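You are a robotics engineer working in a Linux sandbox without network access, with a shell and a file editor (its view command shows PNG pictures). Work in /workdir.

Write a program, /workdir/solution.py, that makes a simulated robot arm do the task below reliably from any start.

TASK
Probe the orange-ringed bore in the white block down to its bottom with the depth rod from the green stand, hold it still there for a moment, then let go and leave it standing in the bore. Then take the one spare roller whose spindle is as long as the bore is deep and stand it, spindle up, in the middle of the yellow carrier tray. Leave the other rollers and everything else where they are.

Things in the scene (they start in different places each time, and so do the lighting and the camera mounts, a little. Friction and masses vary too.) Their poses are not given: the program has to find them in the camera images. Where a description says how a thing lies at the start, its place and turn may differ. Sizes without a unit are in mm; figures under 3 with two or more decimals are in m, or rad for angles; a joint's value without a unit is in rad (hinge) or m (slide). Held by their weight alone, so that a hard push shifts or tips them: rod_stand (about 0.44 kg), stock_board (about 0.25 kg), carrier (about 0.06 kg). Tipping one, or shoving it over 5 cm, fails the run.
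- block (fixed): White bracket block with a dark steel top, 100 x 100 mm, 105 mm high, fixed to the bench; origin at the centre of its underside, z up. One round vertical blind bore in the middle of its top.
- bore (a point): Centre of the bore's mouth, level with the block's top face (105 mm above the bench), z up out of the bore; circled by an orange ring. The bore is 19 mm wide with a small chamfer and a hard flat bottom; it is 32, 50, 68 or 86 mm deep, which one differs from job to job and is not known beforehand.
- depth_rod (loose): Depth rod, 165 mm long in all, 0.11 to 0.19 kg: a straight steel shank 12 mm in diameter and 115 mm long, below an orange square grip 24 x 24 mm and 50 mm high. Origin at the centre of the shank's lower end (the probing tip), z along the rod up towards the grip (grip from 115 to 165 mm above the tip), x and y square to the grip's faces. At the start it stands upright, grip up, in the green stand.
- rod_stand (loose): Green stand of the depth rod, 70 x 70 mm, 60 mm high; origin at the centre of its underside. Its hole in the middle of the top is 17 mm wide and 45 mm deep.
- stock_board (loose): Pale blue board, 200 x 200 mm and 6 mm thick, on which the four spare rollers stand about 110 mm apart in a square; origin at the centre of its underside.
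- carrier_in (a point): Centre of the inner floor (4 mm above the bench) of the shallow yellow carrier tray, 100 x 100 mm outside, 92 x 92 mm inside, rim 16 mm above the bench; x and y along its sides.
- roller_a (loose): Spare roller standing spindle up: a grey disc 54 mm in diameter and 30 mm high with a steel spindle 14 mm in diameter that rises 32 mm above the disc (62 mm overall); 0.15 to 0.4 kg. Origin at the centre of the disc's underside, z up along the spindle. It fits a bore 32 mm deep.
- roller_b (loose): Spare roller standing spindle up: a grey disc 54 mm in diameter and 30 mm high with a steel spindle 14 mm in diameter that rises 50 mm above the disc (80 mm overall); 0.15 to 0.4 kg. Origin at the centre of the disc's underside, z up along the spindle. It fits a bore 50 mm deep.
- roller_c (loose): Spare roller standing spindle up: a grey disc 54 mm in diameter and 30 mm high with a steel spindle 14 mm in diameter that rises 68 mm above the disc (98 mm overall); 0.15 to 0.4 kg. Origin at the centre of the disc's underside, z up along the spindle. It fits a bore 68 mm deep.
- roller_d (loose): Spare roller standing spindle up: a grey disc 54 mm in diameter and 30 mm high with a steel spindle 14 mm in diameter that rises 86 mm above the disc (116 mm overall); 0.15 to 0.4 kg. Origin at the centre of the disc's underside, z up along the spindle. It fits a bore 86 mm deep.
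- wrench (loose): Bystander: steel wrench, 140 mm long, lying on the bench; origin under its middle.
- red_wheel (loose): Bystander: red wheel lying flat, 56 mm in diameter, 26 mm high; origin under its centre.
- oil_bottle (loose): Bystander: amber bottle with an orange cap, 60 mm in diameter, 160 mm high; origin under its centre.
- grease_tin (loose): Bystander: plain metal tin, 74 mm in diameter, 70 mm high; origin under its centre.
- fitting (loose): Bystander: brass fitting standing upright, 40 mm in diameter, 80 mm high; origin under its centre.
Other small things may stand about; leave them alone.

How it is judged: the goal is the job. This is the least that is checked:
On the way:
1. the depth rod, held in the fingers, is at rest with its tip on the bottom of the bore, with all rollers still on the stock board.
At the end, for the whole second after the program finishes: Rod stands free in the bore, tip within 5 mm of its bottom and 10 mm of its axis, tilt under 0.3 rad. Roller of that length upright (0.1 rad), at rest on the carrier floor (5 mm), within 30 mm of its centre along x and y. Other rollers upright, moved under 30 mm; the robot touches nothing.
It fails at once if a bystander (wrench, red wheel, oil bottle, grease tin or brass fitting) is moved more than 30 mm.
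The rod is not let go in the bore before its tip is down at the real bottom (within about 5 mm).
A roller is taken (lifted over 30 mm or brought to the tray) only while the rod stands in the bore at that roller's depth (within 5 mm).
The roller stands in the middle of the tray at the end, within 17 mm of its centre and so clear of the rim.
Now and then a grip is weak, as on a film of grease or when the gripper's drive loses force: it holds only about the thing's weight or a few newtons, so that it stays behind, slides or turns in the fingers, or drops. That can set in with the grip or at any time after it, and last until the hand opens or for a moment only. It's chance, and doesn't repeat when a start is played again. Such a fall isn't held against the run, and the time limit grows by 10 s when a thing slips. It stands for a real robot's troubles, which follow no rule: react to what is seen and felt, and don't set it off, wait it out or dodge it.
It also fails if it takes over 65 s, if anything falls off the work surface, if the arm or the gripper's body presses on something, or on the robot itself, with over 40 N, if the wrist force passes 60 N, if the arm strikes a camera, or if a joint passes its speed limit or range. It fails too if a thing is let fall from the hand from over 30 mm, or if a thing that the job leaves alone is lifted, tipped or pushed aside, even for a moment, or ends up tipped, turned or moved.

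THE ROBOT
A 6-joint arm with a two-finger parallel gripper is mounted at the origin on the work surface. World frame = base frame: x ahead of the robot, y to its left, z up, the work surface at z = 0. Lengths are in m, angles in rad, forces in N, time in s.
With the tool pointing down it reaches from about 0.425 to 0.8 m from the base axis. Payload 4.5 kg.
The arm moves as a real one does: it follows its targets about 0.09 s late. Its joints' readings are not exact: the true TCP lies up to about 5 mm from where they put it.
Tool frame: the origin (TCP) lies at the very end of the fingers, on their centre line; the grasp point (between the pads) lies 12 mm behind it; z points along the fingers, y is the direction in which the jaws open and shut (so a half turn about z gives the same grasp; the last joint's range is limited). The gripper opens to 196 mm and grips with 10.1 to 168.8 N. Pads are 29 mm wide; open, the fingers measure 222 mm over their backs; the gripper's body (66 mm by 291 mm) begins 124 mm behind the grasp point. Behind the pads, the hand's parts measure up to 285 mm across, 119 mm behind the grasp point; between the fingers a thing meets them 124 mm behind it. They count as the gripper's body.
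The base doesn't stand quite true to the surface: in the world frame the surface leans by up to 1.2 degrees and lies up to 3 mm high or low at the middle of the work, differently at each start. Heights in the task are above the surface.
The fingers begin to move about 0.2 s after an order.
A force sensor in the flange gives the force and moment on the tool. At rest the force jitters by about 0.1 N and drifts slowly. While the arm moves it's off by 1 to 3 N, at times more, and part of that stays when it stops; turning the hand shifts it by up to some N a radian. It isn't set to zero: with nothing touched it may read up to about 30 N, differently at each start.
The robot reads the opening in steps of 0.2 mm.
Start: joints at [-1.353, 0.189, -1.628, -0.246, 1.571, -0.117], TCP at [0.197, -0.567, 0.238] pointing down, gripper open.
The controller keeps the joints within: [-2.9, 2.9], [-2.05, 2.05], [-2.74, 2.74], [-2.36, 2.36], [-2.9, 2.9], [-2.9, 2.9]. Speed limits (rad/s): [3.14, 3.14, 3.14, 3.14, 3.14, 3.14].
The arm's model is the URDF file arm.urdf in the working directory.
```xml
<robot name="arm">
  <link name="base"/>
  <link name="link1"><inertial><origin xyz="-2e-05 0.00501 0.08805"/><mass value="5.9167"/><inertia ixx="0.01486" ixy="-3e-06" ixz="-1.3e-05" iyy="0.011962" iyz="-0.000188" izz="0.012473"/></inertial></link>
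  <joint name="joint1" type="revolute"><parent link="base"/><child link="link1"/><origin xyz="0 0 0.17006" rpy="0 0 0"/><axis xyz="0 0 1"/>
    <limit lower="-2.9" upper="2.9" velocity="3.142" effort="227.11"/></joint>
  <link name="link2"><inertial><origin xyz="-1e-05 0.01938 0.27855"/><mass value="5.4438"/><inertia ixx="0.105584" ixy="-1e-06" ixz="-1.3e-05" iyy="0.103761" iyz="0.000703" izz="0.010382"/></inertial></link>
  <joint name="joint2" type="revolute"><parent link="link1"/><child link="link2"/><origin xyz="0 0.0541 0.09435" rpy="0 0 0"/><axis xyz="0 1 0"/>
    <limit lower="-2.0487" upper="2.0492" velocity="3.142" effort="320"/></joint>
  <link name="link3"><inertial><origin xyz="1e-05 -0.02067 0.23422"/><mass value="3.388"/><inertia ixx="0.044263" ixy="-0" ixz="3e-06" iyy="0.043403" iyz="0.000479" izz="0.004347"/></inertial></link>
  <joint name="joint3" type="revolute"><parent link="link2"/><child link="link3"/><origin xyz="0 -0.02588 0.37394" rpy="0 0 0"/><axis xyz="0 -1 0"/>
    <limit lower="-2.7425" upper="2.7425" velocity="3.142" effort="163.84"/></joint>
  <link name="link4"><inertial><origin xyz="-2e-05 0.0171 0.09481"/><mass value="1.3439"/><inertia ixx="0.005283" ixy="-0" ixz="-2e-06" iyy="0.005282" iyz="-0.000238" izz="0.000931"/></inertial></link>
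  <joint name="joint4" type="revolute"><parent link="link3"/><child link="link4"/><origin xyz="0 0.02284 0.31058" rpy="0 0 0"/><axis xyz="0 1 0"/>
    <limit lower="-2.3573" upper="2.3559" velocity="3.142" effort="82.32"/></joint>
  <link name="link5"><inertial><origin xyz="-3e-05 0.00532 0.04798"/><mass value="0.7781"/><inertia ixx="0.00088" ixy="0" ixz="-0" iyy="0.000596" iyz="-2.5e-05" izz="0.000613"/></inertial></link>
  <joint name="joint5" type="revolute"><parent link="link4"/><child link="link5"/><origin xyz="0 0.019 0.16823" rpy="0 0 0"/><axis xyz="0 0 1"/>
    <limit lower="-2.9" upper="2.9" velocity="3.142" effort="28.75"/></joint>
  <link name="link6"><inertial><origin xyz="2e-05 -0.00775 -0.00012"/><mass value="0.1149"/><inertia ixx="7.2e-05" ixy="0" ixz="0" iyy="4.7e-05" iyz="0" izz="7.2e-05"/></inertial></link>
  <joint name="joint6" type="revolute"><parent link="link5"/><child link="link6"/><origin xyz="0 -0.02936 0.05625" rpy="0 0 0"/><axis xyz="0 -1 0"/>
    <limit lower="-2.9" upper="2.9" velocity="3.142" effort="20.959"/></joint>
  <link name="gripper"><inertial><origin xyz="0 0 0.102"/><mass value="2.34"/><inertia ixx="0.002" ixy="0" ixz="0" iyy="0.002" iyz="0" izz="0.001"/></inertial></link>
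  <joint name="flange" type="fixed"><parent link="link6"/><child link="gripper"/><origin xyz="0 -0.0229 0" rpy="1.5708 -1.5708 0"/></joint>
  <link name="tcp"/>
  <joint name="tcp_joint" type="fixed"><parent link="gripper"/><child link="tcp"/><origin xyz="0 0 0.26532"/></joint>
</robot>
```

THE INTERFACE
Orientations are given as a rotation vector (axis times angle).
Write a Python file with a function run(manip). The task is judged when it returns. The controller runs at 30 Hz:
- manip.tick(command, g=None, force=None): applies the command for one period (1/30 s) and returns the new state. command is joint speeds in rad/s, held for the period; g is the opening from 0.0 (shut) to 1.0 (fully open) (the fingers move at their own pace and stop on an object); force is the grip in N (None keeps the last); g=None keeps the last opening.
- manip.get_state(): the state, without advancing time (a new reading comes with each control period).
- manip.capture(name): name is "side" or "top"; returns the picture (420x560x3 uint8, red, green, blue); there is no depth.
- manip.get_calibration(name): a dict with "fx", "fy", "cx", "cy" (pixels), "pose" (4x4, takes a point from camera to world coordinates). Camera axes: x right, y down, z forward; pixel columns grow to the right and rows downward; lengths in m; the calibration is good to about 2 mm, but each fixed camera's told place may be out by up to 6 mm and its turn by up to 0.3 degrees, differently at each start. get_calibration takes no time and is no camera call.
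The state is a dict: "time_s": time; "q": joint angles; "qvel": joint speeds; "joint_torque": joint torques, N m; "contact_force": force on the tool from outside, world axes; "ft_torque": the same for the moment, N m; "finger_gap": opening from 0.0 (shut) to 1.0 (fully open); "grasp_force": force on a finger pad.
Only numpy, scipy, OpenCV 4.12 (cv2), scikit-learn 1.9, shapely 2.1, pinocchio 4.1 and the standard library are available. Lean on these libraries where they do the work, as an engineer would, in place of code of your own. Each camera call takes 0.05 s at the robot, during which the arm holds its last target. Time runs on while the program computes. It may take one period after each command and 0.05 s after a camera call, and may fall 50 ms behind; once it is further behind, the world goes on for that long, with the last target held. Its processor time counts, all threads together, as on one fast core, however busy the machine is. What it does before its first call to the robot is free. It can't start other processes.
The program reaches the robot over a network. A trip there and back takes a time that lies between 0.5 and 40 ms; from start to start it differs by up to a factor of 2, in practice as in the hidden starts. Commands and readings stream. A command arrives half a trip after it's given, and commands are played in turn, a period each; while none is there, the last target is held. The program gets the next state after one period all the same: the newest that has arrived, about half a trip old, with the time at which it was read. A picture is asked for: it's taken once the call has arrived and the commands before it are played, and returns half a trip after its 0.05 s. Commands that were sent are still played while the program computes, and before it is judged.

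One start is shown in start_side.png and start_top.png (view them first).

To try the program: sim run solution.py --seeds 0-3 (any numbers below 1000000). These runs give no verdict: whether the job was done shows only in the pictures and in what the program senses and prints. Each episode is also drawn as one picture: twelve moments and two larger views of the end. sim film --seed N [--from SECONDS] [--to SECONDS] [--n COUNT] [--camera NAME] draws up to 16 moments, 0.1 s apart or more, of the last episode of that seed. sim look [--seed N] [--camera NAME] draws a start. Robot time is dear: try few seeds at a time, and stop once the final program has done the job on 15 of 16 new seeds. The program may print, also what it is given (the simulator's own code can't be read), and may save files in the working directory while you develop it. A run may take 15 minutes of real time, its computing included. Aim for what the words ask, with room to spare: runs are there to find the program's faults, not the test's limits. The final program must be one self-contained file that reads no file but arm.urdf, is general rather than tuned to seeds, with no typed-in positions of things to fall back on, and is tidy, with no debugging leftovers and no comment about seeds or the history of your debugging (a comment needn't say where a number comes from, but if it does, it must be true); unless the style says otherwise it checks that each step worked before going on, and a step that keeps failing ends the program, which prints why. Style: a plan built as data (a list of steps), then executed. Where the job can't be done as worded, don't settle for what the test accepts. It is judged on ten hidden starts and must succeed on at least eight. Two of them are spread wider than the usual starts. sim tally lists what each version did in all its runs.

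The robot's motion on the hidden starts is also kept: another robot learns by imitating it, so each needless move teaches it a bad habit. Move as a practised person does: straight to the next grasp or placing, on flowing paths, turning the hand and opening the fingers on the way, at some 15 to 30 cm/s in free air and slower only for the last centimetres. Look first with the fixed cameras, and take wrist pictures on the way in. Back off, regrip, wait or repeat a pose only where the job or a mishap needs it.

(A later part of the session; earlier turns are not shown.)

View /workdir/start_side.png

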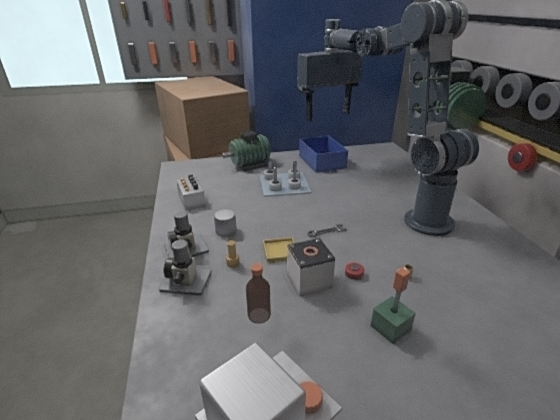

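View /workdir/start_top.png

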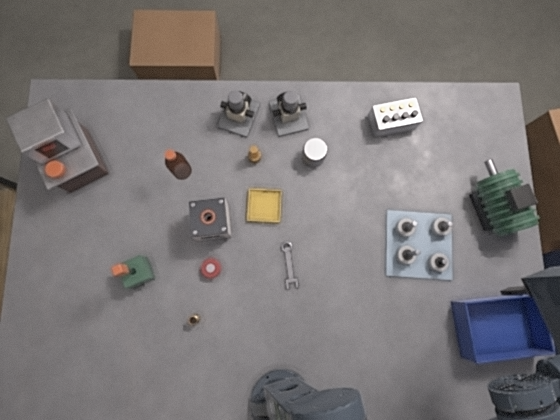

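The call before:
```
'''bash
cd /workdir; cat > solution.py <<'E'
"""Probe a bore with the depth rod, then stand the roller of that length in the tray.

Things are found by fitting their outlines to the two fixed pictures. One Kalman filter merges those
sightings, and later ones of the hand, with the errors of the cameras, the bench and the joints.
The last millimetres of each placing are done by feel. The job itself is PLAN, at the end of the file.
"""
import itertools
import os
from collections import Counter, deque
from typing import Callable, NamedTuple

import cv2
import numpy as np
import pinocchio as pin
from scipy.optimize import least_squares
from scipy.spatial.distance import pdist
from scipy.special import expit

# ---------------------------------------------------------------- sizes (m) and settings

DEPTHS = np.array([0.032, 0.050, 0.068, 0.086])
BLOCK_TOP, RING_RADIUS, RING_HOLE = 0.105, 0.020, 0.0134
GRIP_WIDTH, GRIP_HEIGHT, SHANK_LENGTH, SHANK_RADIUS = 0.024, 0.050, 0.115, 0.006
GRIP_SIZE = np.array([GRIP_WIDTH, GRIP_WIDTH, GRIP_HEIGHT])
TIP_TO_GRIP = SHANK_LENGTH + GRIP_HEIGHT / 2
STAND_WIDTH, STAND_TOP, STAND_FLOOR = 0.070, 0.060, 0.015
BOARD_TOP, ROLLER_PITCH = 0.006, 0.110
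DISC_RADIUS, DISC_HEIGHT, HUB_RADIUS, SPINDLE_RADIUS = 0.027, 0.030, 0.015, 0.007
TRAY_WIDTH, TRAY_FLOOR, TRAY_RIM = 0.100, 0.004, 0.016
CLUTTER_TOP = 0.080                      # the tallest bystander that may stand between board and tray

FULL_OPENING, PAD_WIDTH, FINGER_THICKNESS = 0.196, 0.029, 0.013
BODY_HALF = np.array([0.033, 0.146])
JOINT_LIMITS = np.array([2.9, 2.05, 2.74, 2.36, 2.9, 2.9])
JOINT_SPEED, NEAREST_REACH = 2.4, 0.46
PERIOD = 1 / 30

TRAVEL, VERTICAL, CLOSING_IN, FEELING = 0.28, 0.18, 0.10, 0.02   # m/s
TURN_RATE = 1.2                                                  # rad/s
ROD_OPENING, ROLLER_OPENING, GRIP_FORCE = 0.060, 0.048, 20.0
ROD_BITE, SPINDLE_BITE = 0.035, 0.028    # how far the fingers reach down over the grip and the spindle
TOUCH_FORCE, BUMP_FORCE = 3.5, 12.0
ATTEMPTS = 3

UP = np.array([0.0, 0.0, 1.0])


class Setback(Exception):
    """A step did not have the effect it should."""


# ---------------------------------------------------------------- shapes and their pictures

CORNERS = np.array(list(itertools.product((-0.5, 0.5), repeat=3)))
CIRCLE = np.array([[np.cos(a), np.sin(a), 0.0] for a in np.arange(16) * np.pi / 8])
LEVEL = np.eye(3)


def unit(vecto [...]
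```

```text
0 [0.1 0.1 0.2 0.4 0.1 0.2] [ 0.4 -3.1 -3.1] [ 2.  -1.6  0.2 -0.8 -1.  -1.3] [-2.   1.6 -1.3  1.2  0.1 -0.1] [531.  147.4] [ 535.3 -101.3] 128 0.42
1 [0.  0.1 0.3 0.2 0.2 0.1] [ 0.4  0.  12.8] [-1.9 -0.4 -1.2 -0.4  1.2  0.7] [ 1.9  0.4 -0.1 -0.5 -0.6  0.1] [542.6 229.8] [ 485.7 -116.5] 174 0.36
2 [0.  0.1 0.4 0.3 0.1 0.2] [-0.4  4.2 12.9] [ 0.3  0.5 -1.   0.4 -0.2  0.6] [-0.4 -0.6  2.4 -2.2  0.8 -0.7] [554.   10.9] [ 546.4 -141.7] 122 0.33
3 [0.  0.1 0.2 0.3 0.1 0.2] [-0.2  9.9 -3.6] [-0.8  0.7  0.5  0.5  0.4  0.2] [ 0.7 -0.7  0.1 -0.1  0.4  0.3] [547.8 159.2] [490.2 -33.2] 164 0.30
4 [0.  0.1 0.3 0.3 0.2 0.2] [ 0.   1.5 15.8] [ 0.2 -0.1 -0.4 -0.3 -0.3  1.4] [-0.2  0.   0.3 -0.9  0.5 -1.5] [596.6 154.7] [639.9 -61.6] 49 0.26
5 the orange ring is not to be seen
6 the thing to be measured is out of sight
7 [0.  0.  0.1 0.3 0.3 0.2] [ 0.5 -1.  -0.4] [-1.5 -0.3  0.2 -0.4  0.7  0.9] [ 1.5  0.3 -1.8  1.3 -0.7 -0.2] [531.4 217. ] [543.8  21.3] 151 0.28
8 [0.  0.1 0.3 0.2 0.2 0.1] [ 0.1  6.8 10.2] [ 0.7 -1.  -0.8 -0.7 -0.2  0.1] [-0.8  1.   0.5 -0.5  0.6 -0.7] [603.7 193.8] [650.  -75.7] 164 0.28
9 [0.  0.  0.3 0.2 0.2 0.2] [-0.7 -1.2 -1.8] [-0.7  1.8  0.5  1.1  0.3  1. ] [ 0.7 -1.9  1.8 -1.4  0.  -0.2] [486.3 199.8] [572.3   2. ] 136 0.26
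10 [0.  0.1 0.4 0.3 0.2 0.2] [-0.2 -2.3  7.5] [-0.9  1.2  0.2  0.3  0.2  2.1] [ 0.9 -1.2  0.4 -0.7 -0.1 -1.4] [543.4  44.8] [ 613.3 -166.8] 137 0.24
11 [0.1 0.1 0.1 0.1 0.1 0. ] [-0.5  5.3 -8.4] [ 4.  -1.5 -0.1 -0.8 -2.  -1.2] [-4.   1.5  1.5  0.2  1.5 -1.1] [528.6 230.5] [495.3 -47.3] 82 0.27
12 [0.  0.2 0.6 0.3 0.4 0.3] [ 0.2  7.6 -3.2] [-0.1  1.3  3.4  0.4 -0.6  2.6] [ 0.1 -1.3 -4.   2.   0.3 -2.2] [609.4 216.3] [632.4  39.5] 369 0.30
13 [0.1 0.  0.1 0.  0.2 0.2] [ 0.8 -1.3  6.5] [-1.8 -1.1 -0.8 -0.6  1.2 -0.2] [ 1.8  1.1 -1.5  0.6 -0.9  0.8] [581.  223.3] [517.7  21.2] 145 0.23
14 [0.  0.  0.4 0.3 0.1 0.1] [-0.1  5.3 10.9] [-0.7  0.6 -0.   0.5  0.4  0.1] [ 0.6 -0.7  0.4 -1.2  0.2  0.4] [594.6 256.1] [632.5 -33. ] 214 0.29
15 [0.1 0.1 0.2 0.1 0.2 0.1] [ 0.9  4.1 10.9] [ 1.6 -2.7 -0.4 -1.7 -0.9  0.2] [-1.7  2.7 -2.5  1.6  0.6 -1.5] [622.3 205.1] [637.1  15.8] 67 0.24
16 [0.  0.2 0.2 0.4 0.1 0.1] [ 0.1 -1.3 -6.4] [ 1.7 -0.   2.   0.1 -1.3  1.5] [-1.7 -0.  -2.2  1.4  0.3 -2.4] [442.   43.9] [ 529.2 -210.1] 290 0.30
17 [0.1 0.1 0.1 0.1 0.1 0.1] [ 0.1  8.4 -6.8] [ 1.9 -1.4 -0.  -0.8 -0.9 -0.8] [-1.9  1.4 -0.3  1.   0.9 -0.4] [640.3 208.1] [542.9  19.7] 308 0.32
18 [0.  0.1 0.4 0.3 0.1 0.1] [-0.2 10.5  5.7] [-0.8  1.1  0.5  0.7  0.2  1.7] [ 0.8 -1.1  0.  -0.8  0.6 -1. ] [613.1 154.7] [536.3  11.8] 95 0.34
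19 [0.  0.2 0.5 0.3 0.2 0.1] [ 0.4 10.5 10.8] [ 0.7  0.1  2.6  0.6 -0.8  0.6] [-0.8 -0.1 -3.9  0.7  0.5 -1. ] [537.3 210.5] [556.8 -39.5] 211 0.29
20 [0.  0.1 0.1 0.3 0.1 0.2] [-0.2  2.3 -9.6] [ 1.5 -0.1  0.8 -0.  -0.9 -0.1] [-1.5  0.1 -0.1  0.6  0.5 -0.6] [582.5  72.3] [ 623.5 -119.8] 129 0.27
21 the thing to be measured is out of sight
22 [0.  0.  0.2 0.2 0.3 0.1] [-0.2 -4.  -3. ] [-0.2  0.5  0.2 -0.1  0.1  0.8] [ 0.2 -0.5  0.4  0.2 -0.2 -0.5] [617.5  32.8] [ 581.5 -124.5] 117 0.29
23 [0.1 0.1 0.4 0.1 0.1 0.2] [ 0.9  9.9 13. ] [ 2.1 -2.8 -0.1 -1.5 -1.2 -0.4] [-2.2  2.8 -2.7  1.3  1.  -1.3] [623.8 126.7] [ 519.4 -137.7] 85 0.27
24 [0.  0.1 0.7 0.4 0.2 0.2] [ 0.   2.8 -7.2] [-0.7  0.5  0.6 -0.3  0.2  2.3] [ 0.7 -0.5 -0.7  1.2  0.  -1.8] [615.6  49.2] [ 582.1 -203.4] 193 0.26
25 [0.  0.1 0.2 0.2 0.1 0.2] [ -0.2  -2.3 -10.3] [ 0.3 -0.1  0.3  0.2 -0.  -0.9] [-0.3  0.1  0.3  0.2 -0.2  0.8] [427.2 253.9] [673.9 -27.1] 159 0.28
26 [0.  0.1 0.5 0.1 0.2 0.2] [-0.8  1.8 -4.2] [ 2.8  1.4  2.1  0.7 -2.   1.6] [-2.9 -1.4  0.2 -0.3  1.2 -2.7] [502.7  84.9] [ 683.1 -115.9] 172 0.28
27 [0.1 0.1 0.2 0.1 0.3 0.2] [0.3 0.8 8.6] [-2.8  0.1 -1.5  0.2  1.9 -0.2] [ 2.9 -0.1  0.6 -1.  -0.9  1.6] [537.1 231.6] [689.2 -52.5] 106 0.27
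28 [0.  0.1 0.2 0.3 0.1 0.3] [ 0.4  9.  -1.1] [ 0.7 -1.8 -1.2 -0.7 -0.  -2.4] [-0.7  1.9 -0.1  0.4  0.6  1.7] [697.1  91.5] [507.8 -49.4] 207 0.26
29 [0.  0.1 0.4 0.3 0.1 0.1] [ -0.4   3.4 -16.8] [ 0.1  0.2 -0.4  0.5  0.3 -1.9] [-0.1 -0.2  1.8 -0.2  0.1  2. ] [537.7  92.6] [518.  -40.3] 66 0.28
30 [0.1 0.2 0.1 0.  0.1 0. ] [ -0.4   3.  -13.9] [ 3.3 -1.1  0.9 -0.5 -1.8 -0.8] [-3.3  1.1  0.2  1.   1.  -1.1] [458.5 152. ] [608.3 -24.8] 280 0.26
31 [0.  0.2 0.3 0.1 0.1 0.2] [0.5 4.4 1.9] [ 1.  -1.8 -0.  -0.9 -0.4 -0.7] [-1.1  1.9 -1.7  1.1  0.3 -0.2] [489.2 226.5] [570.6  74.8] 92 0.29
32 [0.1 0.1 0.4 0.4 0.1 0.3] [ 1.1 13.7  5.5] [-3.5 -1.3 -1.5 -1.1  2.4  1.3] [ 3.4  1.4 -1.7  1.3 -0.6 -0. ] [680.8 200. ] [556.2  31.6] 79 0.27
33 [0.  0.1 0.1 0.1 0.2 0.1] [-0.3 -2.4 -4.4] [-0.2  0.1 -1.2 -0.1  0.4 -0.3] [ 0.2 -0.1  2.2 -0.7 -0.1  0.4] [554.3 227.6] [619.8  -0.2] 86 0.28
34 the thing to be measured is out of sight
35 [0.  0.  0.4 0.3 0.4 0.1] [-0.4 -2.6 -4.1] [-0.4  1.   0.3  0.9  0.3 -1.4] [ 0.4 -1.   0.8 -0.8 -0.3  1.9] [663.2  87. ] [527.5 -60.2] 165 0.25
36 the orange ring is not to be seen
37 [0.  0.1 0.1 0.  0.  0.1] [ 0.6 -2.3 -1.4] [-0.9 -0.5  0.5 -0.4  0.4  0.5] [ 0.9  0.5 -2.3  1.4 -0.6 -0.2] [469.9  56.6] [ 603. -114.] 117 0.27
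38 [0.  0.2 0.1 0.1 0.1 0.1] [ -0.2   6.9 -11.9] [-1.4  1.   0.7  0.5  0.8 -0.3] [ 1.4 -1.  -0.1  0.5 -0.1  1.2] [443.3 181.8] [663.4  33.1] 226 0.31
39 [0.  0.1 0.4 0.2 0.2 0.1] [0.3 1.6 7.2] [ 0.9 -1.5 -1.  -0.7 -0.3 -0.7] [-0.9  1.6 -0.  -0.2  0.3 -0.2] [483.9  34. ] [ 528.9 -167.8] 419 0.25
```

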